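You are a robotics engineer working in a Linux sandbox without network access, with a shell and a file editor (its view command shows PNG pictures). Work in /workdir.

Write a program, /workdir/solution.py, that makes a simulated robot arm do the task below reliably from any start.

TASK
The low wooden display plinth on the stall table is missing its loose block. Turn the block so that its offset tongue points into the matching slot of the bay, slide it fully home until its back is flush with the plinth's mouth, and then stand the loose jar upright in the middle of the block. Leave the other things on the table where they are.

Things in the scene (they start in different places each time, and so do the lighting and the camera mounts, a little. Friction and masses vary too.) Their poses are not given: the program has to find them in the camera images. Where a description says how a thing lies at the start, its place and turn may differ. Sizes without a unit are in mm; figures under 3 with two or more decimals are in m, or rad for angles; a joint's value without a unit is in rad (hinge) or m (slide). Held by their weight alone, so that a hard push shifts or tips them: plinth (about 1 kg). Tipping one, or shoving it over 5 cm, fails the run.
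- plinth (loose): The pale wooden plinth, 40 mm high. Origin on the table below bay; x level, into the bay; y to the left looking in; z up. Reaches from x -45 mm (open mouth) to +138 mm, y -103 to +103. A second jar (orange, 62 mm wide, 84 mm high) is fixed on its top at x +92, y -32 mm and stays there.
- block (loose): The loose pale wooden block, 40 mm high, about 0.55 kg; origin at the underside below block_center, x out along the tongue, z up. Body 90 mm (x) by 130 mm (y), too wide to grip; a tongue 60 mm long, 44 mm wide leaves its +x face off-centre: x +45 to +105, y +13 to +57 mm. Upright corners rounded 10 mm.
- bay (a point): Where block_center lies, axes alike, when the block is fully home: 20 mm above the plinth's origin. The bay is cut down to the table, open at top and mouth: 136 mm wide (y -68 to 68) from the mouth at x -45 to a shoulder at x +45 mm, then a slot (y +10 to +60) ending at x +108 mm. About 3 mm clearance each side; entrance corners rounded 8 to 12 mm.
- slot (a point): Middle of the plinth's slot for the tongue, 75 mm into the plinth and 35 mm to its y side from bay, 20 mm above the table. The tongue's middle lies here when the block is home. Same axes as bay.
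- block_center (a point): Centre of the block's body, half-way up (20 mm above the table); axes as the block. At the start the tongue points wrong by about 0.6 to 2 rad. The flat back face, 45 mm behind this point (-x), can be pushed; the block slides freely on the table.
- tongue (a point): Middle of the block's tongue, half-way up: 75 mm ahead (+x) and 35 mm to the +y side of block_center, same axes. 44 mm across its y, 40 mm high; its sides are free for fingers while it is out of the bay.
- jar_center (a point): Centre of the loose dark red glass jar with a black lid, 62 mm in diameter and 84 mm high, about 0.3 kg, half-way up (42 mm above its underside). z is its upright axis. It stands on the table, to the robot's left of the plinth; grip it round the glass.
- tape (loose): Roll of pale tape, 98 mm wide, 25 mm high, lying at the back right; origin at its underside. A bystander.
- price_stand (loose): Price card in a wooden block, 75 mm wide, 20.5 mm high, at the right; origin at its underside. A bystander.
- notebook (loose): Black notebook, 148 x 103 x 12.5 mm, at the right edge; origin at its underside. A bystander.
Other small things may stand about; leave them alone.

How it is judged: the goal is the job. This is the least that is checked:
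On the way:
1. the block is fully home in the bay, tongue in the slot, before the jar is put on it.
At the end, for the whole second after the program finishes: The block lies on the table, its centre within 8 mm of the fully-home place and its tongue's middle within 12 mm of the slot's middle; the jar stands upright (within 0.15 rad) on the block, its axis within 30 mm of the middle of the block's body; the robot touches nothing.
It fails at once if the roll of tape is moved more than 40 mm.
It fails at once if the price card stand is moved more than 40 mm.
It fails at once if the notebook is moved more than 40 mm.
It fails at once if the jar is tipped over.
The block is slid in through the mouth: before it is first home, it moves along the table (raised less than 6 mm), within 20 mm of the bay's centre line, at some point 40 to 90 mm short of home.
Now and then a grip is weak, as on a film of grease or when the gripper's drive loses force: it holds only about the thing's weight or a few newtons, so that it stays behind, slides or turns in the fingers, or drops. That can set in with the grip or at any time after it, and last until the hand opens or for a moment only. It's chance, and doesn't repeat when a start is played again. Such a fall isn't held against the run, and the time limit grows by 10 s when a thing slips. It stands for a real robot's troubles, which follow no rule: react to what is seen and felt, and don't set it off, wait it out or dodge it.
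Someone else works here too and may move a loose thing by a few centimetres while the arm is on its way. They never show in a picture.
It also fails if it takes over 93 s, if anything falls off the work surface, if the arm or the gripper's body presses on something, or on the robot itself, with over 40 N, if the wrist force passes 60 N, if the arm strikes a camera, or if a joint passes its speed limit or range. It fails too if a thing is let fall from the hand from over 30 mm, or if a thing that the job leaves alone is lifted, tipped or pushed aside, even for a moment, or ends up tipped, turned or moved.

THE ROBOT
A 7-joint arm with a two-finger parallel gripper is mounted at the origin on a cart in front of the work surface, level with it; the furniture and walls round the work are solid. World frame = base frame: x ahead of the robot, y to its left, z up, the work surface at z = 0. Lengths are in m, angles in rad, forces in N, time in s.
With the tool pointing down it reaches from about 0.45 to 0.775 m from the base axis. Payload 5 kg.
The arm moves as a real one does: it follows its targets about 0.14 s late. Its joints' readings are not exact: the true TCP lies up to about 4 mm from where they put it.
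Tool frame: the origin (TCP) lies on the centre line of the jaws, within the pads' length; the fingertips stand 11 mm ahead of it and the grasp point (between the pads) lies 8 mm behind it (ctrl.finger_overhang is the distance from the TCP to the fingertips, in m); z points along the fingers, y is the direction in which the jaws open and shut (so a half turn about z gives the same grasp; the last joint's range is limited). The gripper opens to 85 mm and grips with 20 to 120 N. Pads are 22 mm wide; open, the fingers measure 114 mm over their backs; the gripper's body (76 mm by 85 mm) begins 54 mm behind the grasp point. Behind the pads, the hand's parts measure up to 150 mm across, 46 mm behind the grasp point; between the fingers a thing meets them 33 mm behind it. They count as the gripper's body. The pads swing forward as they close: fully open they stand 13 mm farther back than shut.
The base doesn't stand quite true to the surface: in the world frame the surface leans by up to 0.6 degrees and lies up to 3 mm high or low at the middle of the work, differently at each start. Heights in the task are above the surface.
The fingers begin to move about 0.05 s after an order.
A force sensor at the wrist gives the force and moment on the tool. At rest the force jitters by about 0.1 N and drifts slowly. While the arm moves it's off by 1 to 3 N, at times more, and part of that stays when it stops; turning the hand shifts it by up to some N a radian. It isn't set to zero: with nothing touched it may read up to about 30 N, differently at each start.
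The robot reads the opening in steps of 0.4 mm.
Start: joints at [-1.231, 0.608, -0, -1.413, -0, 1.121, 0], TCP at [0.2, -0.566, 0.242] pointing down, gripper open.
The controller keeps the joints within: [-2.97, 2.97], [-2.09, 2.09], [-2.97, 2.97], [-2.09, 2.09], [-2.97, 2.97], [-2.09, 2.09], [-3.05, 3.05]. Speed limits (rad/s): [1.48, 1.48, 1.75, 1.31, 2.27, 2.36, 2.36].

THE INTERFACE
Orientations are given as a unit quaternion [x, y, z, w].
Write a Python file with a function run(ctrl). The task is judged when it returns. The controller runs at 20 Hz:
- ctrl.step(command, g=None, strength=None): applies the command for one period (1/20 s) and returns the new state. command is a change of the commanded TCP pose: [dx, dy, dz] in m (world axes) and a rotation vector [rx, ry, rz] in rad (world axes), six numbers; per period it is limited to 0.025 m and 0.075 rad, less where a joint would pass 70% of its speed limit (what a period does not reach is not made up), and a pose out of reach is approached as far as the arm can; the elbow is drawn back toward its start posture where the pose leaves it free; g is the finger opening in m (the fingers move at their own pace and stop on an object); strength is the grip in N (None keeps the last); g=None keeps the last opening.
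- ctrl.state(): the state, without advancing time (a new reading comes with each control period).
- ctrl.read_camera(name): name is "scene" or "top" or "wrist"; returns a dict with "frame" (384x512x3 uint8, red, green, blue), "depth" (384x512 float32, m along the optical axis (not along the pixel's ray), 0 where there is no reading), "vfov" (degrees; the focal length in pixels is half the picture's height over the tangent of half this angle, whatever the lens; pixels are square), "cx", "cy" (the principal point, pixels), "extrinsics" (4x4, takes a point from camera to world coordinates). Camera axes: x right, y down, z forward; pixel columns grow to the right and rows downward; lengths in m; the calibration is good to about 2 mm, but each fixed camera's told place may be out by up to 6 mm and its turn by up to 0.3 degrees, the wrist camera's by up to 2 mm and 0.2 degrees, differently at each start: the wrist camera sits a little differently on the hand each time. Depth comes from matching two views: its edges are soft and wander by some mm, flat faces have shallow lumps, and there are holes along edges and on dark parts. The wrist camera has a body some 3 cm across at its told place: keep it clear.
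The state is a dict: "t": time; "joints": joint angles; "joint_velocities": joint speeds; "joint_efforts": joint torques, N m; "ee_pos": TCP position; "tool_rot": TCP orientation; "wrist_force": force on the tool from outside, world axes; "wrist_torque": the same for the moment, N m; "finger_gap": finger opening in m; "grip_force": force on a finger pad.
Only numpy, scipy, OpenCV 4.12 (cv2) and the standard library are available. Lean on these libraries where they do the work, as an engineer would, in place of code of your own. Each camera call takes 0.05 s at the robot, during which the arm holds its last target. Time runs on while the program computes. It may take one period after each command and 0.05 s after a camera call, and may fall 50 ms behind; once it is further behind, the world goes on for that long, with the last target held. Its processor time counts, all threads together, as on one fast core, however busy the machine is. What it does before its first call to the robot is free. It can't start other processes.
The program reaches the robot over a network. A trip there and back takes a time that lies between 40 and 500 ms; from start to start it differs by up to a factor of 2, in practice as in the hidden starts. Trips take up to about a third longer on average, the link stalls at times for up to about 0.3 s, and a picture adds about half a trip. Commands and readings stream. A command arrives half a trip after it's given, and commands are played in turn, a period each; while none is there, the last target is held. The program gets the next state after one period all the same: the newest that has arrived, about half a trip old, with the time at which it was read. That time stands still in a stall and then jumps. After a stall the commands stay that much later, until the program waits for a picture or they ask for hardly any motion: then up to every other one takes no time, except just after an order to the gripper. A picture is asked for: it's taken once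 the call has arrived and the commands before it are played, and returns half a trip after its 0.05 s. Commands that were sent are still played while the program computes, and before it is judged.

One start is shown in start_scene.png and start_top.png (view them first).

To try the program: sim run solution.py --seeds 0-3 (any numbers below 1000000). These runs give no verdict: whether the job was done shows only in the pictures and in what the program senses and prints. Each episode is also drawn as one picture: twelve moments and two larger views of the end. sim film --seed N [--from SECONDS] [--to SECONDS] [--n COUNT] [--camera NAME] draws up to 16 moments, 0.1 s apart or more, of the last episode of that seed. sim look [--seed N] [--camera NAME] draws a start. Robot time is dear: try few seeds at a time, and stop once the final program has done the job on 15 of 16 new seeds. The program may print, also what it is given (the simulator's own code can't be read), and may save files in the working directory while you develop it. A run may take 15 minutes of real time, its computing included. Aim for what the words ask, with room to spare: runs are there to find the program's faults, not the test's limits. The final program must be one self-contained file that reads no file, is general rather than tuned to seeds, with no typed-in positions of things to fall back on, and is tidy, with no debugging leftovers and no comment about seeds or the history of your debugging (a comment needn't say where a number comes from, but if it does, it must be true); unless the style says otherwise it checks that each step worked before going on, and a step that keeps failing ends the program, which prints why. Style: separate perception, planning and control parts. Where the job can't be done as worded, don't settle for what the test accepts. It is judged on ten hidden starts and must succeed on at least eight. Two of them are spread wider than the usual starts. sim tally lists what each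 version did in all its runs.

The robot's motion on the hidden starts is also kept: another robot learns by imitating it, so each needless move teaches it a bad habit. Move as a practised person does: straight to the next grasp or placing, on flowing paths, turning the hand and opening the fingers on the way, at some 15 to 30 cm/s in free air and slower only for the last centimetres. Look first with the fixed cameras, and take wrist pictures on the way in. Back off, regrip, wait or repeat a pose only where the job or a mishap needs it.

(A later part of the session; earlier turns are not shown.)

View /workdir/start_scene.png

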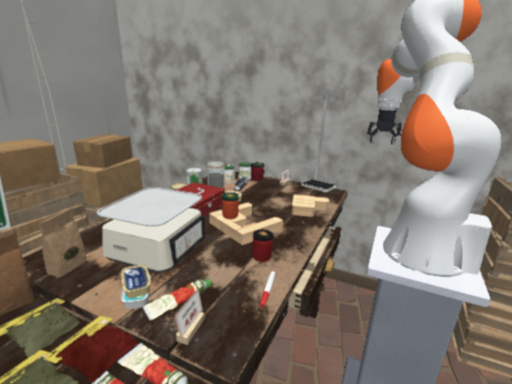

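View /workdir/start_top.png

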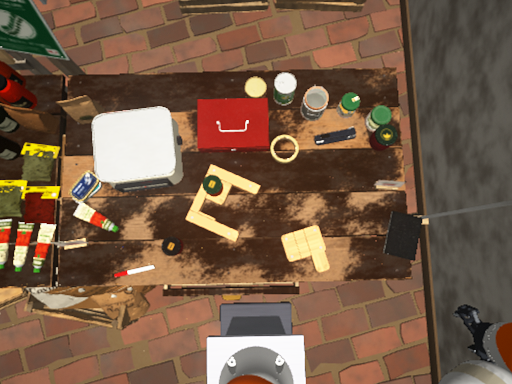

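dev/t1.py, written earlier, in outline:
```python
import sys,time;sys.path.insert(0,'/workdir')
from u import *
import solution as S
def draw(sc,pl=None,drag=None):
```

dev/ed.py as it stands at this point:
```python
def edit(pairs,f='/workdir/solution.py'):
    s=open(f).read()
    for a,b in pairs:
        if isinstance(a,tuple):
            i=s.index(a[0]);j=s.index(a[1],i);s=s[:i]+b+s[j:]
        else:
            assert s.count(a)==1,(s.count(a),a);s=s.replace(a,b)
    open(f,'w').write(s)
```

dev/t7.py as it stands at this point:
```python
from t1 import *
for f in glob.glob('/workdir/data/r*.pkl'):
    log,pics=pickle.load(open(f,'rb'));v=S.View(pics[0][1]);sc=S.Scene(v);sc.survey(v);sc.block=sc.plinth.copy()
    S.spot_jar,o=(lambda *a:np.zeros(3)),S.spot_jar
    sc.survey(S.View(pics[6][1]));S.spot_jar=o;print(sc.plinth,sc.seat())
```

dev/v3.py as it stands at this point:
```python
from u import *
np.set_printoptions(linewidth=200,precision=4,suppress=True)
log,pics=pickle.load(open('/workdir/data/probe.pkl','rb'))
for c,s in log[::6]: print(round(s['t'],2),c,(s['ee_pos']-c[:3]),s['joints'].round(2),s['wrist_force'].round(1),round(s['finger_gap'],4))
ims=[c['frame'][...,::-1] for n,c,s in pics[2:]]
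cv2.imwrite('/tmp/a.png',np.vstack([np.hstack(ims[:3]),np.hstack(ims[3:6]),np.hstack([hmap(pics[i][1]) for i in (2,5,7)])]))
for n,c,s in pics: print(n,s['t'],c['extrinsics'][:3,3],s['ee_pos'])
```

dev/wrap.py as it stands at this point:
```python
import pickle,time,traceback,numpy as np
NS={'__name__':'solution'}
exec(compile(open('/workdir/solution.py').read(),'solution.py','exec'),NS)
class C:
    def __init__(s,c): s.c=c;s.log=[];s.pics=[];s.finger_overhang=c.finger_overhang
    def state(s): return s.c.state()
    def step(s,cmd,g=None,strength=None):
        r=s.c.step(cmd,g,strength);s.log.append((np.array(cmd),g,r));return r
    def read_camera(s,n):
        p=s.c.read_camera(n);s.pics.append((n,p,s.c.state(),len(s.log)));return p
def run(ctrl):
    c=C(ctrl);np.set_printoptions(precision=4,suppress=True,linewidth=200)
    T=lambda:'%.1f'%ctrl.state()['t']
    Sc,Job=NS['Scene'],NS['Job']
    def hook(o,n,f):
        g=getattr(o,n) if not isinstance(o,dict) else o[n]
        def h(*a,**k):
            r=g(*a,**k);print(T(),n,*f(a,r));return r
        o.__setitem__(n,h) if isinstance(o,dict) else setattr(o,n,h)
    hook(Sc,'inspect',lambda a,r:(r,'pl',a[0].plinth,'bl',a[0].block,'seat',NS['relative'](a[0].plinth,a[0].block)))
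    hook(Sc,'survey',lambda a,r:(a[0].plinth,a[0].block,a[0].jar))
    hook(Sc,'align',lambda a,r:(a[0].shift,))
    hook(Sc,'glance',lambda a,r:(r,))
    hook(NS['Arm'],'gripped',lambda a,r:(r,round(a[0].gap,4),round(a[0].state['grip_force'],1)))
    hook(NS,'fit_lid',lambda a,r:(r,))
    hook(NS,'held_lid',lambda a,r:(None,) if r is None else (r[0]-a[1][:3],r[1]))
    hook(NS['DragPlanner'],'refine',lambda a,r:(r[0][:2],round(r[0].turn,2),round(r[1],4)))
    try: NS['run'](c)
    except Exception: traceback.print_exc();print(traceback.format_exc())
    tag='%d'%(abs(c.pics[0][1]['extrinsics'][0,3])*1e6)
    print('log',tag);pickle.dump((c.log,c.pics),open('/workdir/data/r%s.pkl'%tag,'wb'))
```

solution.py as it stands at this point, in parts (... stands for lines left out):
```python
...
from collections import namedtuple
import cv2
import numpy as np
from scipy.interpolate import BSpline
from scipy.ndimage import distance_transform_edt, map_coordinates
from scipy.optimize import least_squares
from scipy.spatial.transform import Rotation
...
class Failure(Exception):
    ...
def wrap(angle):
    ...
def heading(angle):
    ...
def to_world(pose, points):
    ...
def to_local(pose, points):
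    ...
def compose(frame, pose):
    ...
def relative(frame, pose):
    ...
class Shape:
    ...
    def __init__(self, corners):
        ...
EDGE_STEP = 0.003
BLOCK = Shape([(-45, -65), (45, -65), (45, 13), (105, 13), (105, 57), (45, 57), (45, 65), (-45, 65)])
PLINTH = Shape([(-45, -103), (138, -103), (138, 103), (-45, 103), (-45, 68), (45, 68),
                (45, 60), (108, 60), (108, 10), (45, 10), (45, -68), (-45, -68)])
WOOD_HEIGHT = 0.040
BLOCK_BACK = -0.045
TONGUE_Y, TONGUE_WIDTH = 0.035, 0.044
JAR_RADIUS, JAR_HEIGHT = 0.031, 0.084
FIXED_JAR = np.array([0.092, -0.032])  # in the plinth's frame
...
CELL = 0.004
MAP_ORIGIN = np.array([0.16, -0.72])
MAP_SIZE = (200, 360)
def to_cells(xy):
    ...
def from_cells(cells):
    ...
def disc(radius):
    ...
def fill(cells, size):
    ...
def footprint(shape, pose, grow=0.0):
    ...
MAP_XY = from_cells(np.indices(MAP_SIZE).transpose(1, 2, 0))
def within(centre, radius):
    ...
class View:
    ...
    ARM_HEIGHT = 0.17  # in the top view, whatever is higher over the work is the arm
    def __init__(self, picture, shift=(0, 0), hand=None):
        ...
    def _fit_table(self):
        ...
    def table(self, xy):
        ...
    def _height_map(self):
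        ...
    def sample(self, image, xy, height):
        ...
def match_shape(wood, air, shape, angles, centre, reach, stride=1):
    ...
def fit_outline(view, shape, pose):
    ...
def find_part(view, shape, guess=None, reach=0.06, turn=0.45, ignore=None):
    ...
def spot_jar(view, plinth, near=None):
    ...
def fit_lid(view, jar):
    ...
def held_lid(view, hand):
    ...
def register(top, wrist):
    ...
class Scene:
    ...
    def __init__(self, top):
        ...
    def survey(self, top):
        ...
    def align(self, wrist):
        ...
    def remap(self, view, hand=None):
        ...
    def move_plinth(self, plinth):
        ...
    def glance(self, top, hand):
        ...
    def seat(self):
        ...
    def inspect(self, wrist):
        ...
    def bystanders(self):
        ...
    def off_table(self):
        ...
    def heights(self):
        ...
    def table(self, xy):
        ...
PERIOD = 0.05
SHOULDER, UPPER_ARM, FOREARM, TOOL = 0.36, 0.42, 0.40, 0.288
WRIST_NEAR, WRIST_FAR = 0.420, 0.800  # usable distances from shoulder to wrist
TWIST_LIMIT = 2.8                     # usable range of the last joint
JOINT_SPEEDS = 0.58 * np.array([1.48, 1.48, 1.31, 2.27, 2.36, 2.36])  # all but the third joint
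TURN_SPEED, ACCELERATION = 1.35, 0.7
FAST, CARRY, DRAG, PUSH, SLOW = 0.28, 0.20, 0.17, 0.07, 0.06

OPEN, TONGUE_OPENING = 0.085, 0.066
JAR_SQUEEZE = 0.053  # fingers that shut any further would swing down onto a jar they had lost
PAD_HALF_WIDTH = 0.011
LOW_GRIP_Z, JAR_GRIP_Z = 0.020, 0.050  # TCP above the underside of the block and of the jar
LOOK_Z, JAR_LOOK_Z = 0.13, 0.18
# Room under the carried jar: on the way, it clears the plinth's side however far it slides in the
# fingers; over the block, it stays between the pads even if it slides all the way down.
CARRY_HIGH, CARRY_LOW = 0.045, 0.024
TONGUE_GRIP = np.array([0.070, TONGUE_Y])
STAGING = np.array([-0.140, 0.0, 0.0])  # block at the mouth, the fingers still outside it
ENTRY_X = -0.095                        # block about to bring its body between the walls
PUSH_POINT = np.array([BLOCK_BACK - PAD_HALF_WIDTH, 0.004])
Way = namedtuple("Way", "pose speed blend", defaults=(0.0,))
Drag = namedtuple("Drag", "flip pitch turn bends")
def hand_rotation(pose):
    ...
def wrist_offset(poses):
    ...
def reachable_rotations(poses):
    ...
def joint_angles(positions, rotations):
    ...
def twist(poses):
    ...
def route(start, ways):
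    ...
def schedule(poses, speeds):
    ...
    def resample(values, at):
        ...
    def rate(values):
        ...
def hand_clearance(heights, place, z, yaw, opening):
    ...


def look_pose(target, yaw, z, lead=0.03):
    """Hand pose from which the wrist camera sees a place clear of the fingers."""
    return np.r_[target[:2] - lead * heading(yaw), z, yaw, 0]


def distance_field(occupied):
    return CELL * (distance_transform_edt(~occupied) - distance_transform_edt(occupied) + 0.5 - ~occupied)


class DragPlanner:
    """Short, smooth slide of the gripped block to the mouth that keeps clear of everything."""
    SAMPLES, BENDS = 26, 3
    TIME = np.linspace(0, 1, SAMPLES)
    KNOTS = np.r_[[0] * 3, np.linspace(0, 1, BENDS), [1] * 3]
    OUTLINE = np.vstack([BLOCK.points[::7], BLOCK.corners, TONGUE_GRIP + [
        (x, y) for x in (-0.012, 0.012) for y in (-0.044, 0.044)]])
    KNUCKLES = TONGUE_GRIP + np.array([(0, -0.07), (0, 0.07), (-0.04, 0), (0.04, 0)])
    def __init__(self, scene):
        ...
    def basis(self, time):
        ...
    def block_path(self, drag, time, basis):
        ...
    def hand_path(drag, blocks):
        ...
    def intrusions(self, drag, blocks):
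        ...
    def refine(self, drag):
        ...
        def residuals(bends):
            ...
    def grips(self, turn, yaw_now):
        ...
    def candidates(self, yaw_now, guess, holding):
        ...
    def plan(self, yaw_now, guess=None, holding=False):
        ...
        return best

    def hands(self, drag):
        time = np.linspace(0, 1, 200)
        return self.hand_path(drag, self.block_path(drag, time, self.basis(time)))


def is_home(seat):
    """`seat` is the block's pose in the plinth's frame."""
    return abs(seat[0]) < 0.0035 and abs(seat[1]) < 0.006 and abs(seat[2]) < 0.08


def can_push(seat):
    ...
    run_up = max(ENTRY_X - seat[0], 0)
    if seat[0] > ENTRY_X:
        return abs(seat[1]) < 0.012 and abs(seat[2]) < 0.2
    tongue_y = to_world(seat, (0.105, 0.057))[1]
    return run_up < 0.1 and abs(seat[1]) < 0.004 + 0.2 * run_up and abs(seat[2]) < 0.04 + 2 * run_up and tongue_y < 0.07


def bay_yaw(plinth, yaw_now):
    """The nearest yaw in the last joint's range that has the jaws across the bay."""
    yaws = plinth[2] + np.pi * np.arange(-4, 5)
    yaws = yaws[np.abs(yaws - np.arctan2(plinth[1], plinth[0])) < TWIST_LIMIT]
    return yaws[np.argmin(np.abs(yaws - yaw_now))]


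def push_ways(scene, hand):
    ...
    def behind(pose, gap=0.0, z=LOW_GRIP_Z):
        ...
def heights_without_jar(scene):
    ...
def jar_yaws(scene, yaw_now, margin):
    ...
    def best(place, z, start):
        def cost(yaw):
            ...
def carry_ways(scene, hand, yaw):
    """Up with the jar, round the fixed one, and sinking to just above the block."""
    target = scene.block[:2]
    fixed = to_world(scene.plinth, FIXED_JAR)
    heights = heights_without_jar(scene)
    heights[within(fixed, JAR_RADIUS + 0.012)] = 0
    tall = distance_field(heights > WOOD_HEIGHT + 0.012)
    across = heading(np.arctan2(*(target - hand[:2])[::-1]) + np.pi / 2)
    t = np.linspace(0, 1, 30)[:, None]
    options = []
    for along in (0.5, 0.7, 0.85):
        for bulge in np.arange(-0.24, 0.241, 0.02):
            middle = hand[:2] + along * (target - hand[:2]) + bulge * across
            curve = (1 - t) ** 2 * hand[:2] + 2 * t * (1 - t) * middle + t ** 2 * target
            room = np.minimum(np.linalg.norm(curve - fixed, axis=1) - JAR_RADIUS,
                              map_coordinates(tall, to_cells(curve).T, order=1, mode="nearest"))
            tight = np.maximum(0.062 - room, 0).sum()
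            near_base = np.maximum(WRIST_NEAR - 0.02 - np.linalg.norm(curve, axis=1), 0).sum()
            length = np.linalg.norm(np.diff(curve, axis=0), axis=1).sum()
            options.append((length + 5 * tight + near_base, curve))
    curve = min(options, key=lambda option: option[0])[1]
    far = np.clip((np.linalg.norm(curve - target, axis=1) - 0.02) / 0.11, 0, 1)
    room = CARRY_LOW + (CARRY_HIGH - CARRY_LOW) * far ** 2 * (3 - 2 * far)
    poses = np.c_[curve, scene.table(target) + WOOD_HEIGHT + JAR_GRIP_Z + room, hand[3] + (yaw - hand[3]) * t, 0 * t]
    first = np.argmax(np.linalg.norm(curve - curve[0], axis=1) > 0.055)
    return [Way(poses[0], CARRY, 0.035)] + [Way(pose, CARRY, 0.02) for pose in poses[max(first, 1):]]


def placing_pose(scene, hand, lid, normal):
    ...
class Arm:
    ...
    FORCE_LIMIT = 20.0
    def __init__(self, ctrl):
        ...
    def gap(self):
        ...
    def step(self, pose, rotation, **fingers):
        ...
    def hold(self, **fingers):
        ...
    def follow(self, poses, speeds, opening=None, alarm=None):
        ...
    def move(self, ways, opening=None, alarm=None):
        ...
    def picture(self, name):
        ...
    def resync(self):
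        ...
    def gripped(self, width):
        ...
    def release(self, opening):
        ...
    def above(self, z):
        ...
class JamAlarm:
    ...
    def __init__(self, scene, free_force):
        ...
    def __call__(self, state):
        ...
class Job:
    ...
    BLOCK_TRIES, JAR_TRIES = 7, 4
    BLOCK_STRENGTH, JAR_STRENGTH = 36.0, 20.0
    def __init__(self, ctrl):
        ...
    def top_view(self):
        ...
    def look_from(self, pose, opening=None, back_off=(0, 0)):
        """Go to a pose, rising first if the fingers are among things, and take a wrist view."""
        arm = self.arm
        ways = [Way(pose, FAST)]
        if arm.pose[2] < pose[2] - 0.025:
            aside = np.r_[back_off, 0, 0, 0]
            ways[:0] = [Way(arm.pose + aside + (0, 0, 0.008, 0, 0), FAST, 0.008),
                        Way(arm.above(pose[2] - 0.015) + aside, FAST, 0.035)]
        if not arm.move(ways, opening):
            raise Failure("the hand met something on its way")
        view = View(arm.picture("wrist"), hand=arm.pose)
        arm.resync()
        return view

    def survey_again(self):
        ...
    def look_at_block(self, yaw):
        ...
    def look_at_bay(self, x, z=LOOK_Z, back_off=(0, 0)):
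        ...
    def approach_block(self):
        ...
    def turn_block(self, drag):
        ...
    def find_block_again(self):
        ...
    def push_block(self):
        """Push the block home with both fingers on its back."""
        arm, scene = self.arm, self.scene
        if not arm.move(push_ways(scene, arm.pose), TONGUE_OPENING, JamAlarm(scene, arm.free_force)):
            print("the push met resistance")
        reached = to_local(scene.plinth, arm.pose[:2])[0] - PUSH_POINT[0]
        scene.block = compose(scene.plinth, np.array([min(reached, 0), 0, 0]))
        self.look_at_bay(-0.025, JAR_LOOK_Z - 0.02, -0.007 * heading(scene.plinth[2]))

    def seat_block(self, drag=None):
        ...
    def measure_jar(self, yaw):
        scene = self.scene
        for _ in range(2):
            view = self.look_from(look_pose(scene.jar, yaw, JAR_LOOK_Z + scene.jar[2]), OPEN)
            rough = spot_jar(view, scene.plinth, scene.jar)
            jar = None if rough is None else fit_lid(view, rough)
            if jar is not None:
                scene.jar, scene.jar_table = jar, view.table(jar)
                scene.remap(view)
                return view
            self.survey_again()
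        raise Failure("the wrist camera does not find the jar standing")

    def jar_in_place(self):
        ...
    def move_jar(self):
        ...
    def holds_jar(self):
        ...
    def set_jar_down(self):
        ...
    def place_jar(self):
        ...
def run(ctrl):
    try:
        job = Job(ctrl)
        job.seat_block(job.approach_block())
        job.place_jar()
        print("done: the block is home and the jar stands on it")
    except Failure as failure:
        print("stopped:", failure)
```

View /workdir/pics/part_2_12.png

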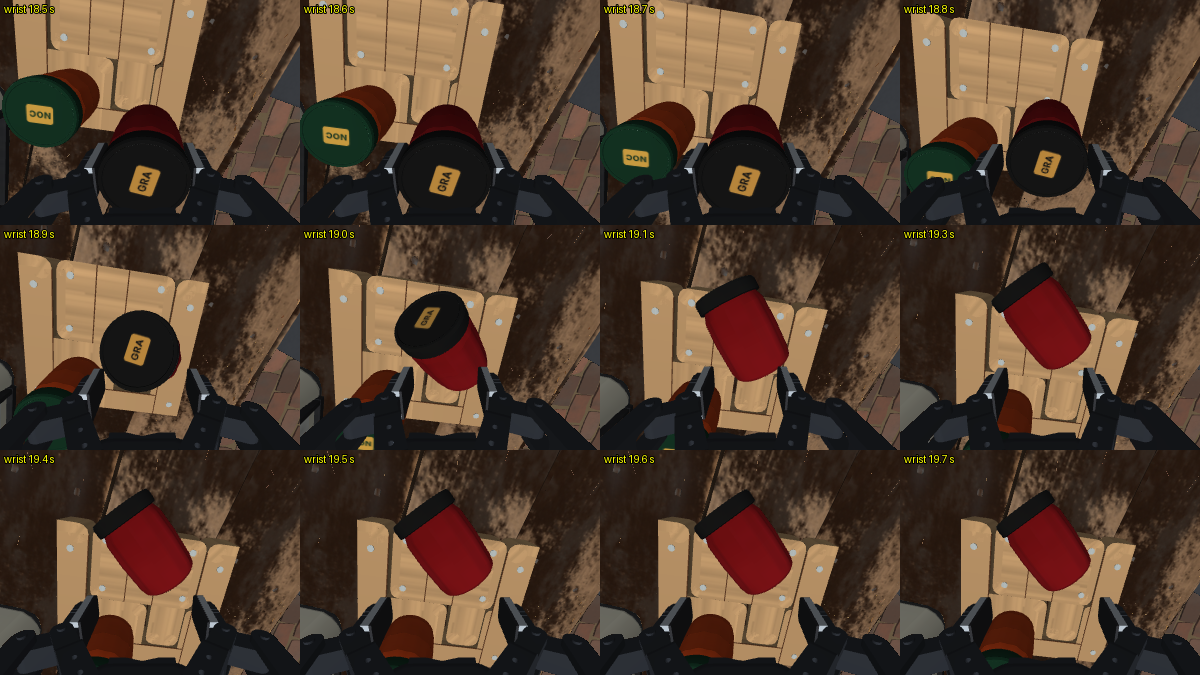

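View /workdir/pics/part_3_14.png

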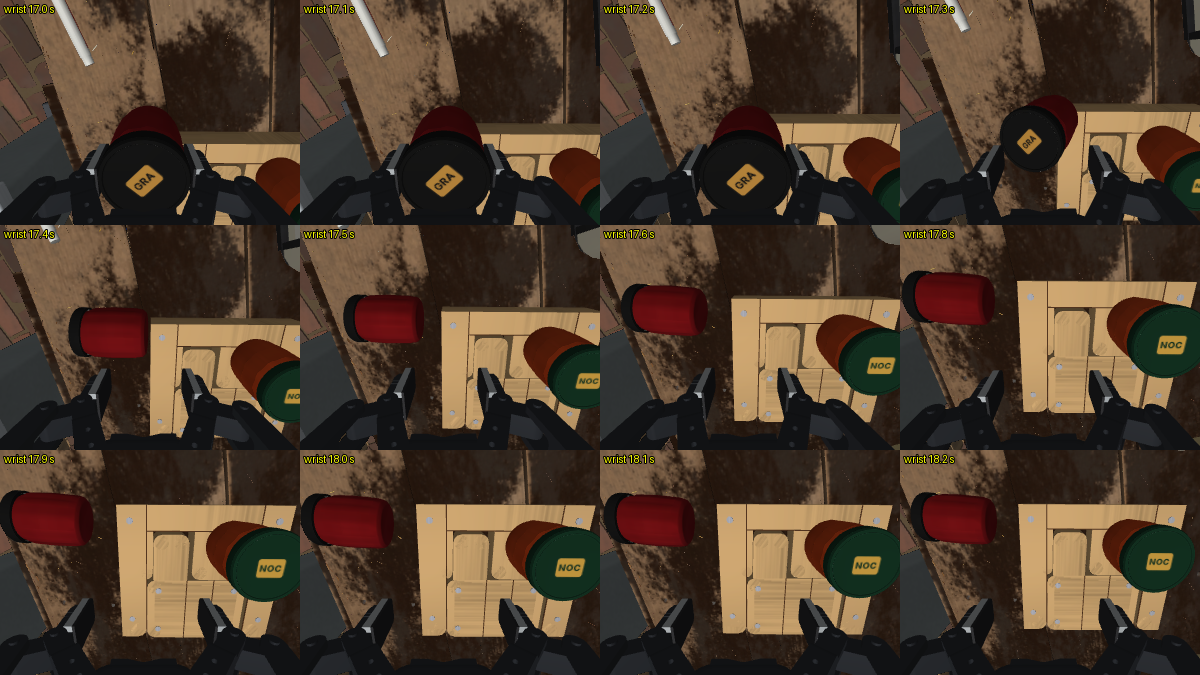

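```bash
cd /workdir/dev; python3 - <<'E'
from t1 import *
for tag,tt in (('429793',2.3),('433827',1.3),('426245',2.0),('427327',2.1),('455195',1.8)):
    log,pics=pickle.load(open('/workdir/data/r%s.pkl'%tag,'rb'))
    v=S.View(pics[0][1]);sc=S.Scene(v);sc.survey(v)
    t=[l[2]['t'] for l in log];P=np.array([l[2]['ee_pos'] for l in log]);p=np.array([np.interp(tt,t,P[:,i]) for i in range(3)])
    b=np.r_[sc.block[:2],.02];print(tag,'dist',np.linalg.norm(p-b).round(3),'xy',np.linalg.norm((p-b)[:2]).round(3),'at look',np.linalg.norm(pics[1][2]['ee_pos']-b).round(3))
E
```

```text
429793 dist 0.189 xy 0.136 at look 0.125
433827 dist 0.299 xy 0.238 at look 0.112
426245 dist 0.171 xy 0.097 at look 0.111
427327 dist 0.187 xy 0.121 at look 0.111
455195 dist 0.271 xy 0.216 at look 0.111
```

```bash
cd /workdir/dev; python3 - <<'E'
from ed import edit
edit([
('LOOK_Z, JAR_LOOK_Z = 0.13, 0.18','LOOK_Z, JAR_LOOK_Z = 0.13, 0.155'),
('LOW_GRIP_Z, JAR_GRIP_Z = 0.020, 0.050','LOW_GRIP_Z, JAR_GRIP_Z = 0.020, 0.048'),
('self.look_at_bay(-0.025, JAR_LOOK_Z - 0.02, -0.007','self.look_at_bay(-0.025, JAR_LOOK_Z, -0.007'),
('''def distance_field(occupied):''','''def passing_height(scene, start, end):
    """TCP height at which the open hand passes over everything between two places."""
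    line = np.zeros(MAP_SIZE, np.uint8)
    cv2.line(line, *(np.rint(to_cells(place[:2]))[::-1].astype(int).tolist() for place in (start, end)), 1)
    return scene.heights()[cv2.dilate(line, disc(0.08)) > 0].max() + scene.table(end) + 0.025


def distance_field(occupied):'''),
('''            view = self.look_from(look_pose(scene.jar, yaw, JAR_LOOK_Z + scene.jar[2]), OPEN)
''','''            pose = look_pose(scene.jar, yaw, JAR_LOOK_Z + scene.jar[2])
            pose[2] = max(pose[2], passing_height(scene, self.arm.pose, pose))
            view = self.look_from(pose, OPEN)
'''),
('''        if arm.pose[2] < pose[2] - 0.025:
            aside = np.r_[back_off, 0, 0, 0]
            ways[:0] = [Way(arm.pose + aside + (0, 0, 0.008, 0, 0), FAST, 0.008),
                        Way(arm.above(pose[2] - 0.015) + aside, FAST, 0.035)]
''','''        aside = np.r_[back_off, 0, 0, 0]
        if arm.pose[2] < pose[2] - 0.02:
            ways.insert(0, Way(arm.above(pose[2] - 0.008) + aside, FAST, 0.04))
        if aside.any():
            ways.insert(0, Way(arm.pose + aside + (0, 0, 0.008, 0, 0), FAST, 0.008))
'''),
('''            tight = np.maximum(0.062 - room, 0).sum()
''','''            tight = np.maximum(0.056 - room, 0).sum()
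            on_edge = np.mean(np.abs(map_coordinates(edge, to_cells(curve).T, order=1, mode="nearest")) < 0.02)
'''),
('options.append((length + 5 * tight + near_base, curve))','options.append((length * (1 + 2 * on_edge) + 5 * tight + near_base, curve))'),
('''    across = heading(np.arctan2''','''    # A jar that slipped onto the plinth's edge would topple, so the path crosses the edge briskly.
    edge = distance_field(footprint(PLINTH, scene.plinth) | footprint(BLOCK, scene.block, 0.008))
    across = heading(np.arctan2'''),
('''        print("done: the block is home and the jar stands on it")
''','''        scene = job.scene
        print("done: the block is %.1f mm from home, the jar %.1f mm from its middle"
              % (1000 * np.linalg.norm(scene.seat()[:2]), 1000 * np.linalg.norm(scene.jar[:2] - scene.block[:2])))
'''),
])
E
cat > t8.py <<'E'
from t1 import *
ims=[]
for f in sorted(glob.glob('/workdir/data/r*.pkl'))[:15]:
    log,pics=pickle.load(open(f,'rb'));v=S.View(pics[0][1]);sc=S.Scene(v);sc.survey(v);sc.block=sc.plinth.copy()
    a=S.jar_yaws(sc,sc.plinth[2],.018);t=time.process_time();h=np.r_[sc.jar[:2],.048,a[0],0];w=S.carry_ways(sc,h,a[1]);t=time.process_time()-t;P=S.schedule(*S.route(h,w))
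    im=draw(sc)[::-1,::-1].copy();c=S.to_cells(P[:,:2])[:,::-1]*2;c[:,0]-=80
    for p in c: cv2.circle(im,tuple(p.astype(int)),1,(0,255,0))
    print(round(t,3),len(P)*.05,np.round(a-sc.plinth[2],2),round(S.passing_height(sc,sc.plinth,sc.jar),3),np.linalg.norm(P[:,:2]-S.to_world(sc.plinth,S.FIXED_JAR),axis=1).min().round(3))
    ims.append(im[::-1,::-1][80:340,:340])
cv2.imwrite('/tmp/a.png',np.vstack([np.hstack(ims[i:i+5]) for i in (0,5,10)]))
E
python3 t8.py; sed -n '/^class Arm/,$p' ../solution.py
```

View /tmp/a.png

```text
0.03 1.9500000000000002 [0. 0.] 0.145 0.093
0.031 2.5500000000000003 [0. 0.] 0.147 0.088
0.044 2.5 [0. 0.] 0.15 0.094
0.031 2.3000000000000003 [0. 0.] 0.149 0.085
0.035 2.3000000000000003 [0. 0.] 0.156 0.088
0.037 2.0500000000000003 [0. 0.] 0.146 0.092
0.034 2.35 [0. 0.] 0.149 0.095
0.031 2.8000000000000003 [0. 0.] 0.152 0.09
0.031 2.9000000000000004 [0. 0.] 0.159 0.097
0.048 2.95 [0. 0.] 0.15 0.089
0.042 3.0500000000000003 [0.75 0.45] 0.156 0.09
0.053 3.0 [0. 0.] 0.157 0.087
0.05 2.15 [0. 0.] 0.154 0.088
0.052 2.5 [0. 0.] 0.149 0.087
0.052 2.4000000000000004 [0.9  0.45] 0.155 0.089
class Arm:
    """Streams hand poses to the controller and keeps track of the commanded one."""

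    FORCE_LIMIT = 20.0

    def __init__(self, ctrl):
        self.ctrl = ctrl
        self.state = ctrl.state()
        self.rotation = Rotation.from_quat(self.state["tool_rot"])
        self.pose = np.r_[self.state["ee_pos"], self.rotation.as_euler("ZYX")[:2]]
        self.start = self.pose.copy()
        self.free_force = self.state["wrist_force"]

    @property
    def gap(self):
        return self.state["finger_gap"]

    def step(self, pose, rotation, **fingers):
        turn = (rotation * self.rotation.inv()).as_rotvec()
        self.state = self.ctrl.step(np.r_[pose[:3] - self.pose[:3], turn], **fingers)
        self.pose, self.rotation = pose, rotation

    def hold(self, **fingers):
        self.step(self.pose, self.rotation, **fingers)

    def follow(self, poses, speeds, opening=None, alarm=None):
        """Run along a path. False if a hard contact or `alarm(state)` stopped it early."""
        poses = schedule(poses, speeds)
        rotations = reachable_rotations(poses)
        expected = np.array([self.free_force, self.state["wrist_force"]])  # a grip starts preloaded
        for i, pose in enumerate(poses):
            self.step(pose, rotations[i], g=opening)
            if np.linalg.norm(self.state["wrist_force"] - expected, axis=1).min() > self.FORCE_LIMIT:
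                back = np.argmin(np.linalg.norm(poses[:i + 1, :3] - self.state["ee_pos"], axis=1))
                for j in range(i - 1, max(back - 3, 0) - 1, -1):
                    self.step(poses[j], rotations[j])
                return False
            if alarm is not None and alarm(self.state):
                return False
        return True

    def move(self, ways, opening=None, alarm=None):
        return self.follow(*route(self.pose, ways), opening, alarm)

    def picture(self, name):
        picture = self.ctrl.read_camera(name)
        self.state = self.ctrl.state()
        return picture

    def resync(self):
        """At rest in free air: note the force, and take up what the controller left undone."""
        self.free_force = self.state["wrist_force"]
        if np.abs(self.state["joint_velocities"]).max() < 0.01:
            if np.linalg.norm(self.state["ee_pos"] - self.pose[:3]) > 0.002:
                self.pose = np.r_[self.state["ee_pos"], self.pose[3:]]
            self.rotation = Rotation.from_quat(self.state["tool_rot"])

    def gripped(self, width):
        """Wait for the closing fingers to stop. True if they stopped on something that wide."""
        for _ in range(40):
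            before = self.state
            self.hold()
            still = self.state["t"] > before["t"] and abs(self.gap - before["finger_gap"]) < 0.0005
            if self.gap < width - 0.007 or (still and self.state["grip_force"] > 1):
                break
        return abs(self.gap - width) < 0.005

    def release(self, opening):
        """Open the fingers; the commands that follow are played after they have let go."""
        for _ in range(5):
            self.hold(g=opening)

    def above(self, z):
        return np.r_[self.pose[:2], max(z, self.pose[2]), self.pose[3:]]


class JamAlarm:
    """Notices the plinth being shoved along: the push gets harder well short of home."""

    def __init__(self, scene, free_force):
        self.plinth, self.start, self.free_force = scene.plinth, scene.seat()[0], free_force
        self.sliding, self.recent, self.time = [], [], None

    def __call__(self, state):
        x = to_local(self.plinth, state["ee_pos"][:2])[0] - PUSH_POINT[0]
        fresh, self.time = state["t"] != self.time, state["t"]
        if not fresh or state["ee_pos"][2] > WOOD_HEIGHT or not self.start + 0.005 < x < -0.015:
            return False
        force = (self.free_force - state["wrist_force"])[:2] @ heading(self.plinth[2])
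        (self.sliding if len(self.sliding) < 7 else self.recent).append(force)
        usual = np.median(self.sliding)
        return len(self.recent) >= 3 and min(self.recent[-3:]) > usual + max(2.0, 0.8 * usual)


class Job:
    """The steps of the task, each checked before the next."""

    BLOCK_TRIES, JAR_TRIES = 7, 4
    BLOCK_STRENGTH, JAR_STRENGTH = 36.0, 20.0

    def __init__(self, ctrl):
        self.arm = Arm(ctrl)
        top = View(self.arm.picture("top"))
        self.scene = Scene(top)
        self.scene.survey(top)

    def top_view(self):
        return View(self.arm.picture("top"), self.scene.shift)

    def look_from(self, pose, opening=None, back_off=(0, 0)):
        """Go to a pose, rising first if the fingers are among things, and take a wrist view."""
        arm = self.arm
        ways = [Way(pose, FAST)]
        aside = np.r_[back_off, 0, 0, 0]
        if arm.pose[2] < pose[2] - 0.02:
            ways.insert(0, Way(arm.above(pose[2] - 0.008) + aside, FAST, 0.04))
        if aside.any():
            ways.insert(0, Way(arm.pose + aside + (0, 0, 0.008, 0, 0), FAST, 0.008))
        if not arm.move(ways, opening):
            raise Failure("the hand met something on its way")
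        view = View(arm.picture("wrist"), hand=arm.pose)
        arm.resync()
        return view

    def survey_again(self):
        """Swing out of the top camera's view and find everything afresh."""
        print("lost sight of a thing; looking with the top camera")
        arm = self.arm
        up = arm.above(arm.start[2])
        halfway = (up + arm.start) / 2
        halfway[:2] *= np.linalg.norm(arm.start[:2]) / np.linalg.norm(halfway[:2])
        arm.move([Way(up, FAST, 0.05), Way(halfway, FAST, 0.3), Way(arm.start, FAST)])
        self.scene.survey(self.top_view())

    def look_at_block(self, yaw):
        middle = to_world(self.scene.block, (0.025, 0.015))
        return self.look_from(look_pose(middle, yaw, LOOK_Z), TONGUE_OPENING)

    def look_at_bay(self, x, z=LOOK_Z, back_off=(0, 0)):
        """Measure block and plinth together, looking at `x` along the bay."""
        scene = self.scene
        for _ in range(2):
            pose = look_pose(to_world(scene.plinth, (x, 0.01)), bay_yaw(scene.plinth, self.arm.pose[3]), z, 0.025)
            if all(scene.inspect(self.look_from(pose, back_off=back_off))):
                return
            self.survey_again()
            if not can_push(scene.seat()):
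                return
            x = scene.seat()[0] / 2 - 0.02
        raise Failure("the wrist camera does not find block and plinth")

    # ---- the block

    def approach_block(self):
        """First way in: plan the slide, and measure the block from above it."""
        planner = DragPlanner(self.scene)
        drag = planner.plan(self.arm.pose[3])
        view = self.look_at_block(planner.hands(drag)[0, 3])
        self.scene.align(view)
        if not self.scene.inspect(view)[0]:
            self.survey_again()
        return drag

    def turn_block(self, drag):
        """Take the tongue and swing the block round to the mouth."""
        arm, scene = self.arm, self.scene
        planner = DragPlanner(scene)
        drag = planner.plan(arm.pose[3], drag)
        grasp = planner.hands(drag)[0]
        if np.linalg.norm(grasp[:2] - arm.pose[:2]) > 0.18:
            if not scene.inspect(self.look_at_block(grasp[3]))[0]:
                raise Failure("the wrist camera does not find the block")
            grasp = DragPlanner(scene).hands(drag)[0]
        room = hand_clearance(scene.heights(), grasp, LOW_GRIP_Z, grasp[3], TONGUE_OPENING)
        opening = np.clip(TONGUE_OPENING + 2 * (room - 0.005), TONGUE_WIDTH + 0.008, TONGUE_OPENING)
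        if hand_clearance(scene.heights(), grasp, LOW_GRIP_Z, grasp[3], opening) < 0.002:
            if np.abs(scene.seat() / (0.16, 0.03, 0.35)).max() > 1:
                raise Failure("no room for the fingers beside the tongue")
            return self.push_block()
        grasp[2] += scene.table(grasp)
        if not arm.move([Way(grasp + (0, 0, 0.065, 0, 0), FAST, 0.03), Way(grasp + (0, 0, 0.015, 0, 0), 0.12),
                         Way(grasp, SLOW)], opening):
            print("the fingers met something beside the tongue")
            return self.find_block_again()
        arm.hold(g=0.0, strength=self.BLOCK_STRENGTH)
        scene.glance(self.top_view(), arm.pose)
        planner = DragPlanner(scene)
        hands = planner.hands(planner.plan(arm.pose[3], drag, holding=True))
        if not arm.gripped(TONGUE_WIDTH):
            print("the tongue is not between the fingers")
            return self.find_block_again()
        # Easing the block's weight keeps it from being pressed into a table that leans.
        progress = np.linspace(0, 1, len(hands))
        hands[:, 2] += scene.surface.table(hands) + 0.0015 * (np.minimum(20 * progress, 1) + progress)
        held = arm.gap
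        arrived = arm.follow(hands, np.full(len(hands), DRAG), alarm=lambda s: abs(s["finger_gap"] - held) > 0.003)
        reached = hands[-1] if arrived else hands[np.argmin(np.linalg.norm(hands[:, :3] - arm.state["ee_pos"], axis=1))]
        scene.block = compose(np.r_[reached[:2], reached[3] - np.pi * drag.flip], np.r_[-TONGUE_GRIP, 0])
        if not arrived:
            print("the block slipped in the fingers")
            return self.find_block_again()
        arm.release(TONGUE_OPENING)
        self.look_at_bay(-0.085)

    def find_block_again(self):
        self.arm.release(TONGUE_OPENING)
        if not self.scene.inspect(self.look_at_block(self.arm.pose[3]))[0]:
            self.survey_again()

    def push_block(self):
        """Push the block home with both fingers on its back."""
        arm, scene = self.arm, self.scene
        if not arm.move(push_ways(scene, arm.pose), TONGUE_OPENING, JamAlarm(scene, arm.free_force)):
            print("the push met resistance")
        reached = to_local(scene.plinth, arm.pose[:2])[0] - PUSH_POINT[0]
        scene.block = compose(scene.plinth, np.array([min(reached, 0), 0, 0]))
        self.look_at_bay(-0.025, JAR_LOOK_Z, -0.007 * heading(scene.plinth[2]))

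    def seat_block(self, drag=None):
        for attempt in range(self.BLOCK_TRIES + 1):
            seat = self.scene.seat()
            if is_home(seat):
                return
            if attempt == self.BLOCK_TRIES:
                raise Failure("the block does not go home; it is %.0f mm short" % (-1000 * seat[0]))
            if can_push(seat):
                self.push_block()
            else:
                self.turn_block(drag)
            drag = None

    # ---- the jar

    def measure_jar(self, yaw):
        scene = self.scene
        for _ in range(2):
            pose = look_pose(scene.jar, yaw, JAR_LOOK_Z + scene.jar[2])
            pose[2] = max(pose[2], passing_height(scene, self.arm.pose, pose))
            view = self.look_from(pose, OPEN)
            rough = spot_jar(view, scene.plinth, scene.jar)
            jar = None if rough is None else fit_lid(view, rough)
            if jar is not None:
                scene.jar, scene.jar_table = jar, view.table(jar)
                scene.remap(view)
                return view
            self.survey_again()
        raise Failure("the wrist camera does not find the jar standing")

    def jar_in_place(self):
        scene = self.scene
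        return scene.jar[2] > 0 and np.linalg.norm(scene.jar[:2] - scene.block[:2]) < 0.018

    def move_jar(self):
        """Take the jar that was just measured and stand it on the block."""
        arm, scene = self.arm, self.scene
        take, place = jar_yaws(scene, arm.pose[3], 0.010)
        grasp = np.r_[scene.jar[:2], scene.jar_table + scene.jar[2] + JAR_GRIP_Z, take, 0]
        if not arm.move([Way(grasp + (0, 0, 0.075, 0, 0), FAST, 0.025), Way(grasp + (0, 0, 0.015, 0, 0), 0.12),
                         Way(grasp, SLOW)]):
            print("the fingers met something beside the jar")
            return
        arm.hold(g=JAR_SQUEEZE, strength=self.JAR_STRENGTH)
        scene.glance(self.top_view(), arm.pose)
        ways = carry_ways(scene, grasp, place)
        if not is_home(scene.seat()):
            print("the block was moved out of the bay")
        elif not arm.gripped(2 * JAR_RADIUS):
            print("the jar is not between the fingers")
        else:
            scene.others[scene.heights() > heights_without_jar(scene)] = 0
            if not arm.move(ways, alarm=lambda _: not self.holds_jar()) and self.holds_jar():
                higher = (0, 0, 0.02, 0, 0)
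                arm.move([Way(arm.pose + higher, CARRY, 0.01), Way(ways[-1].pose + higher, CARRY)])
            scene.jar[:2] = arm.state["ee_pos"][:2]
            if self.holds_jar():
                self.set_jar_down()
            else:
                print("the jar slipped from the fingers")
        arm.release(OPEN)

    def holds_jar(self):
        return self.arm.gap > JAR_SQUEEZE + 0.003

    def set_jar_down(self):
        """See how the jar sits in the fingers, and lower it onto the block."""
        arm, scene = self.arm, self.scene
        view = View(arm.picture("wrist"), hand=arm.pose)
        if not self.holds_jar():
            return
        plinth = find_part(view, PLINTH, scene.plinth, ignore=footprint(BLOCK, scene.block))
        if plinth is not None:
            scene.move_plinth(plinth)
        held, speed = held_lid(view, arm.pose), 2 * SLOW
        if held is None:  # feel the way down
            held, speed = (arm.pose[:3] + (0, 0, JAR_HEIGHT - JAR_GRIP_Z), np.array([0, 0, 1])), SLOW / 4
        pose = placing_pose(scene, arm.pose, *held)
        hanging = arm.state["wrist_force"][2]
        arm.move([Way(pose + (0, 0, 0.010, 0, 0), speed, 0.006), Way(pose, min(speed, 0.6 * SLOW))],
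                 alarm=lambda state: state["wrist_force"][2] > hanging + 7 or not self.holds_jar())
        scene.jar = np.r_[scene.block[:2], WOOD_HEIGHT]

    def place_jar(self):
        arm, scene = self.arm, self.scene
        self.measure_jar(jar_yaws(scene, arm.pose[3], 0.018)[0])
        for _ in range(self.JAR_TRIES):
            self.move_jar()
            if not is_home(scene.seat()):
                arm.move([Way(arm.above(JAR_LOOK_Z), FAST)])
                self.look_at_bay(-0.05, JAR_LOOK_Z)
                self.seat_block()
            view = self.measure_jar(arm.pose[3])
            if self.jar_in_place():
                if all(scene.inspect(view)) and scene.seat()[0] < -0.006:
                    raise Failure("the jar stands on the block, but the block is no longer home")
                return
        raise Failure("the jar does not stay on the block")


def run(ctrl):
    try:
        job = Job(ctrl)
        job.seat_block(job.approach_block())
        job.place_jar()
        scene = job.scene
        print("done: the block is %.1f mm from home, the jar %.1f mm from its middle"
              % (1000 * np.linalg.norm(scene.seat()[:2]), 1000 * np.linalg.norm(scene.jar[:2] - scene.block[:2])))
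    except Failure as failure:
        print("stopped:", failure)
```

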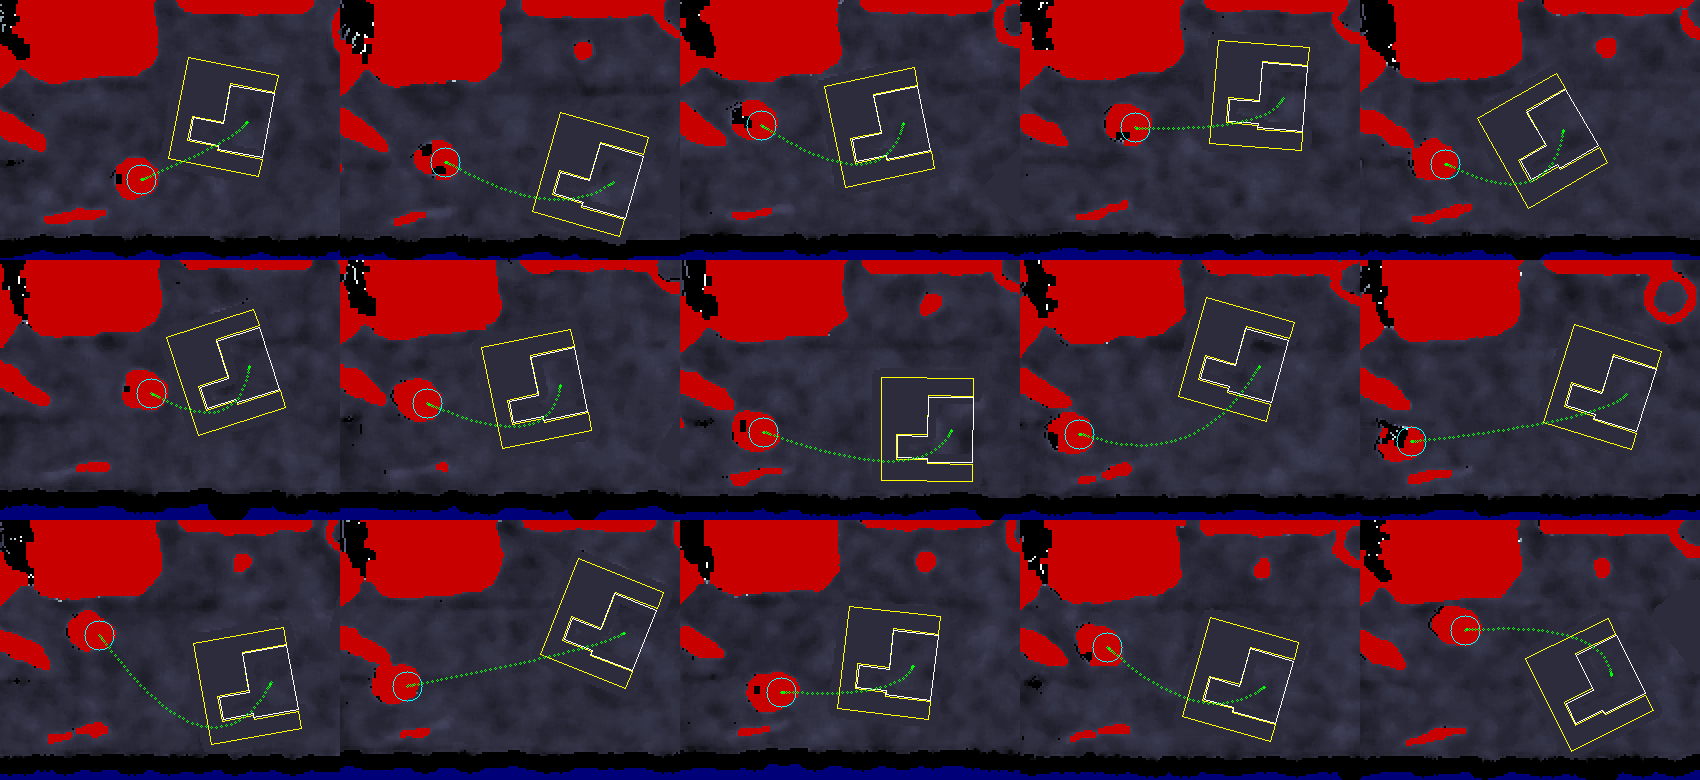

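```bash
cd /workdir/dev; python3 - <<'E'
from ed import edit
edit([
('np.maximum(0.056 - room, 0)','np.maximum(0.060 - room, 0)'),
('''def is_home(seat):''','''def tongue_opening(scene, grasp):
    """Finger opening that fits beside the tongue and clears its neighbours; None if none does."""
    heights = scene.heights()
    for opening in np.linspace(TONGUE_OPENING, TONGUE_WIDTH + 0.008, 4):
        if hand_clearance(heights, grasp, LOW_GRIP_Z, grasp[3], opening) > 0.004:
            return opening
    return None


def descent_ways(grasp, height):
    """Over to `height` above a grasp and down to it, slowly at the end."""
    up = np.array([0, 0, 1.0, 0, 0])
    return [Way(grasp + height * up, FAST, 0.028), Way(grasp + 0.015 * up, 2 * SLOW), Way(grasp, SLOW)]


def along_table(scene, hands):
    """A slide laid on the table, easing the block up so that a lean cannot press it in."""
    progress = np.linspace(0, 1, len(hands))
    rise = scene.surface.table(hands) + 0.0015 * (np.minimum(20 * progress, 1) + progress)
    return hands + np.outer(rise, (0, 0, 1, 0, 0))


def is_home(seat):'''),
('''def bay_yaw(''','''def faces_bay(seat):
    """Whether the block is in the mouth and straight enough for the walls to guide it."""
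    return np.abs(seat / (0.16, 0.03, 0.35)).max() < 1


def bay_yaw('''),
(('    def turn_block(self','    def find_block_again'),'''    def turn_block(self, drag):
        """Take the tongue and swing the block round to the mouth."""
        arm, scene = self.arm, self.scene
        planner = DragPlanner(scene)
        drag = planner.plan(arm.pose[3], drag)
        grasp = planner.hands(drag)[0]
        if np.linalg.norm(grasp[:2] - arm.pose[:2]) > 0.18:
            if not scene.inspect(self.look_at_block(grasp[3]))[0]:
                raise Failure("the wrist camera does not find the block")
            grasp = DragPlanner(scene).hands(drag)[0]
        grasp[2] += scene.table(grasp)
        opening = tongue_opening(scene, grasp)
        if opening is None:
            if not faces_bay(scene.seat()):
                raise Failure("no room for the fingers beside the tongue")
            self.push_block()
        elif not arm.move(descent_ways(grasp, 0.065), opening):
            self.find_block_again("the fingers met something beside the tongue")
        else:
            self.slide_block(drag)

    def slide_block(self, drag):
        """Close the fingers on the tongue, slide the block to the mouth, let go and look."""
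        arm, scene = self.arm, self.scene
        arm.hold(g=0.0, strength=self.BLOCK_STRENGTH)
        scene.glance(self.top_view(), arm.pose)
        planner = DragPlanner(scene)
        hands = along_table(scene, planner.hands(planner.plan(arm.pose[3], drag, holding=True)))
        if not arm.gripped(TONGUE_WIDTH):
            self.find_block_again("the tongue is not between the fingers")
            return
        gap = arm.gap
        if arm.follow(hands, np.full(len(hands), DRAG), alarm=lambda _: abs(arm.gap - gap) > 0.003):
            scene.block = planner.goal
            arm.release(TONGUE_OPENING)
            self.look_at_bay(-0.085)
        else:
            lost = hands[np.argmin(np.linalg.norm(hands[:, :3] - arm.state["ee_pos"], axis=1))]
            scene.block = compose(np.r_[lost[:2], lost[3] - np.pi * drag.flip], np.r_[-TONGUE_GRIP, 0])
            self.find_block_again("the block slipped in the fingers")

'''),
('''    def find_block_again(self):
''','''    def find_block_again(self, reason):
        print(reason)
'''),
('''        if not arm.move([Way(grasp + (0, 0, 0.075, 0, 0), FAST, 0.025), Way(grasp + (0, 0, 0.015, 0, 0), 0.12),
                         Way(grasp, SLOW)]):''','''        if not arm.move(descent_ways(grasp, 0.075)):'''),
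('''            if not arm.move(ways, alarm=lambda _: not self.holds_jar()) and self.holds_jar():
''','''            if not arm.move(ways, alarm=lambda _: not self.holds_jar()) and self.holds_jar():
                print("the carried jar met something")
'''),
('''    def above(self, z):
''','''    def above(self, z):
        """The commanded pose, raised to at least `z`."""
'''),
('''    def measure_jar(self, yaw):
''','''    def measure_jar(self, yaw):
        """Go above where the jar should be and measure it. Returns the wrist view."""
'''),
])
s=open('wrap.py').read()
open('inj3.py','w').write(s.replace("    try: NS['run'](c)","""    pw=NS['push_ways'];n=[0]
    def bad(scene,hand):
        n[0]+=1;p=scene.plinth
        if n[0]==1: scene.plinth=NS['compose'](p,np.array([0,-.016,0]));print('INJECT offset')
        w=pw(scene,hand);scene.plinth=p;return w
    NS['push_ways']=bad
    try: NS['run'](c)"""))
E
python3 - <<'E'
from t1 import *
for f in sorted(glob.glob('/workdir/data/r*.pkl')):
    log,pics=pickle.load(open(f,'rb'))
    if len(pics)!=9: continue
    v=S.View(pics[0][1]);sc=S.Scene(v);sc.survey(v);sc.block=S.compose(sc.plinth,S.STAGING);sc.inspect(S.View(pics[3][1],hand=pics[3][2]['ee_pos']))
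    a=S.JamAlarm(sc,pics[3][2]['wrist_force'])
    for c,g,s in log[pics[3][3]:pics[4][3]-30]: a(s)
    r=np.array(a.recent);print(round(np.median(a.sliding),1),round(np.minimum(np.minimum(r[2:],r[1:-1]),r[:-2]).max()-np.median(a.sliding),1),end=' | ')
E
cd ..; sim run dev/inj3.py --seeds 15
```

```text
1.1 0.0 | 1.4 0.0 | 2.3 -0.3 | 0.9 1.3 | 0.9 -0.3 | 1.6 -0.5 | 1.8 -0.0 | 2.8 -0.6 | 1.8 -0.3 | 1.7 -0.2 | 1.8 -0.1 | 1.5 -0.1 | seed 15: ran (23.47 s, 0.3 s of it while the program computed)
  peaks (forces smoothed over 0.04 s; joint_speed as a share of its limit): {'wrist_N': 16.96, 'joint_speed': 0.58}
  printed:
    0.3 survey [0.4501 0.0491 1.2569] [ 0.4494 -0.3181  5.3858] [0.46  0.324 0.   ]
    0.3 refine (0, 0.24) 2.15 0.0
    2.5 align [ 0.0003 -0.0008]
    2.6 inspect (True, False) pl [0.4504 0.0483 1.2569] bl [ 0.4493 -0.3198  5.396 ] seat [-0.3505 -0.1127 -2.144 ]
    2.6 refine (0, 0.24) 2.15 0.0
    4.4 glance None
    4.4 refine (0, 0.24) 2.15 0.0
    4.5 gripped True 0.0438 35.7
    8.9 inspect (True, True) pl [0.446  0.0463 1.2624] bl [ 0.4079 -0.0855  1.2852] seat [-0.1372 -0.0037  0.0229]
    INJECT offset
    13.7 inspect (True, True) pl [0.4558 0.0485 1.3474] bl [0.4562 0.0455 1.3315] seat [-0.0028 -0.001  -0.0158]
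    15.7 fit_lid [0.4535 0.3257 0.    ]
    17.1 glance None
    17.3 gripped True 0.0628 18.9
    19.9 held_lid [ 0.0003 -0.0002  0.0363] [ 0.0137 -0.0084  0.9999]
    22.0 fit_lid [0.4578 0.0451 0.04  ]
    22.1 inspect (True, True) pl [0.4563 0.047  1.3441] bl [0.4568 0.0444 1.3294] seat [-0.0024 -0.0011 -0.0148]
    done: the block is 2.6 mm from home, the jar 1.2 mm from its middle
    log 423902
seed 15 drawn, picture: /workdir/pics/film_26_15.png
1 run
```

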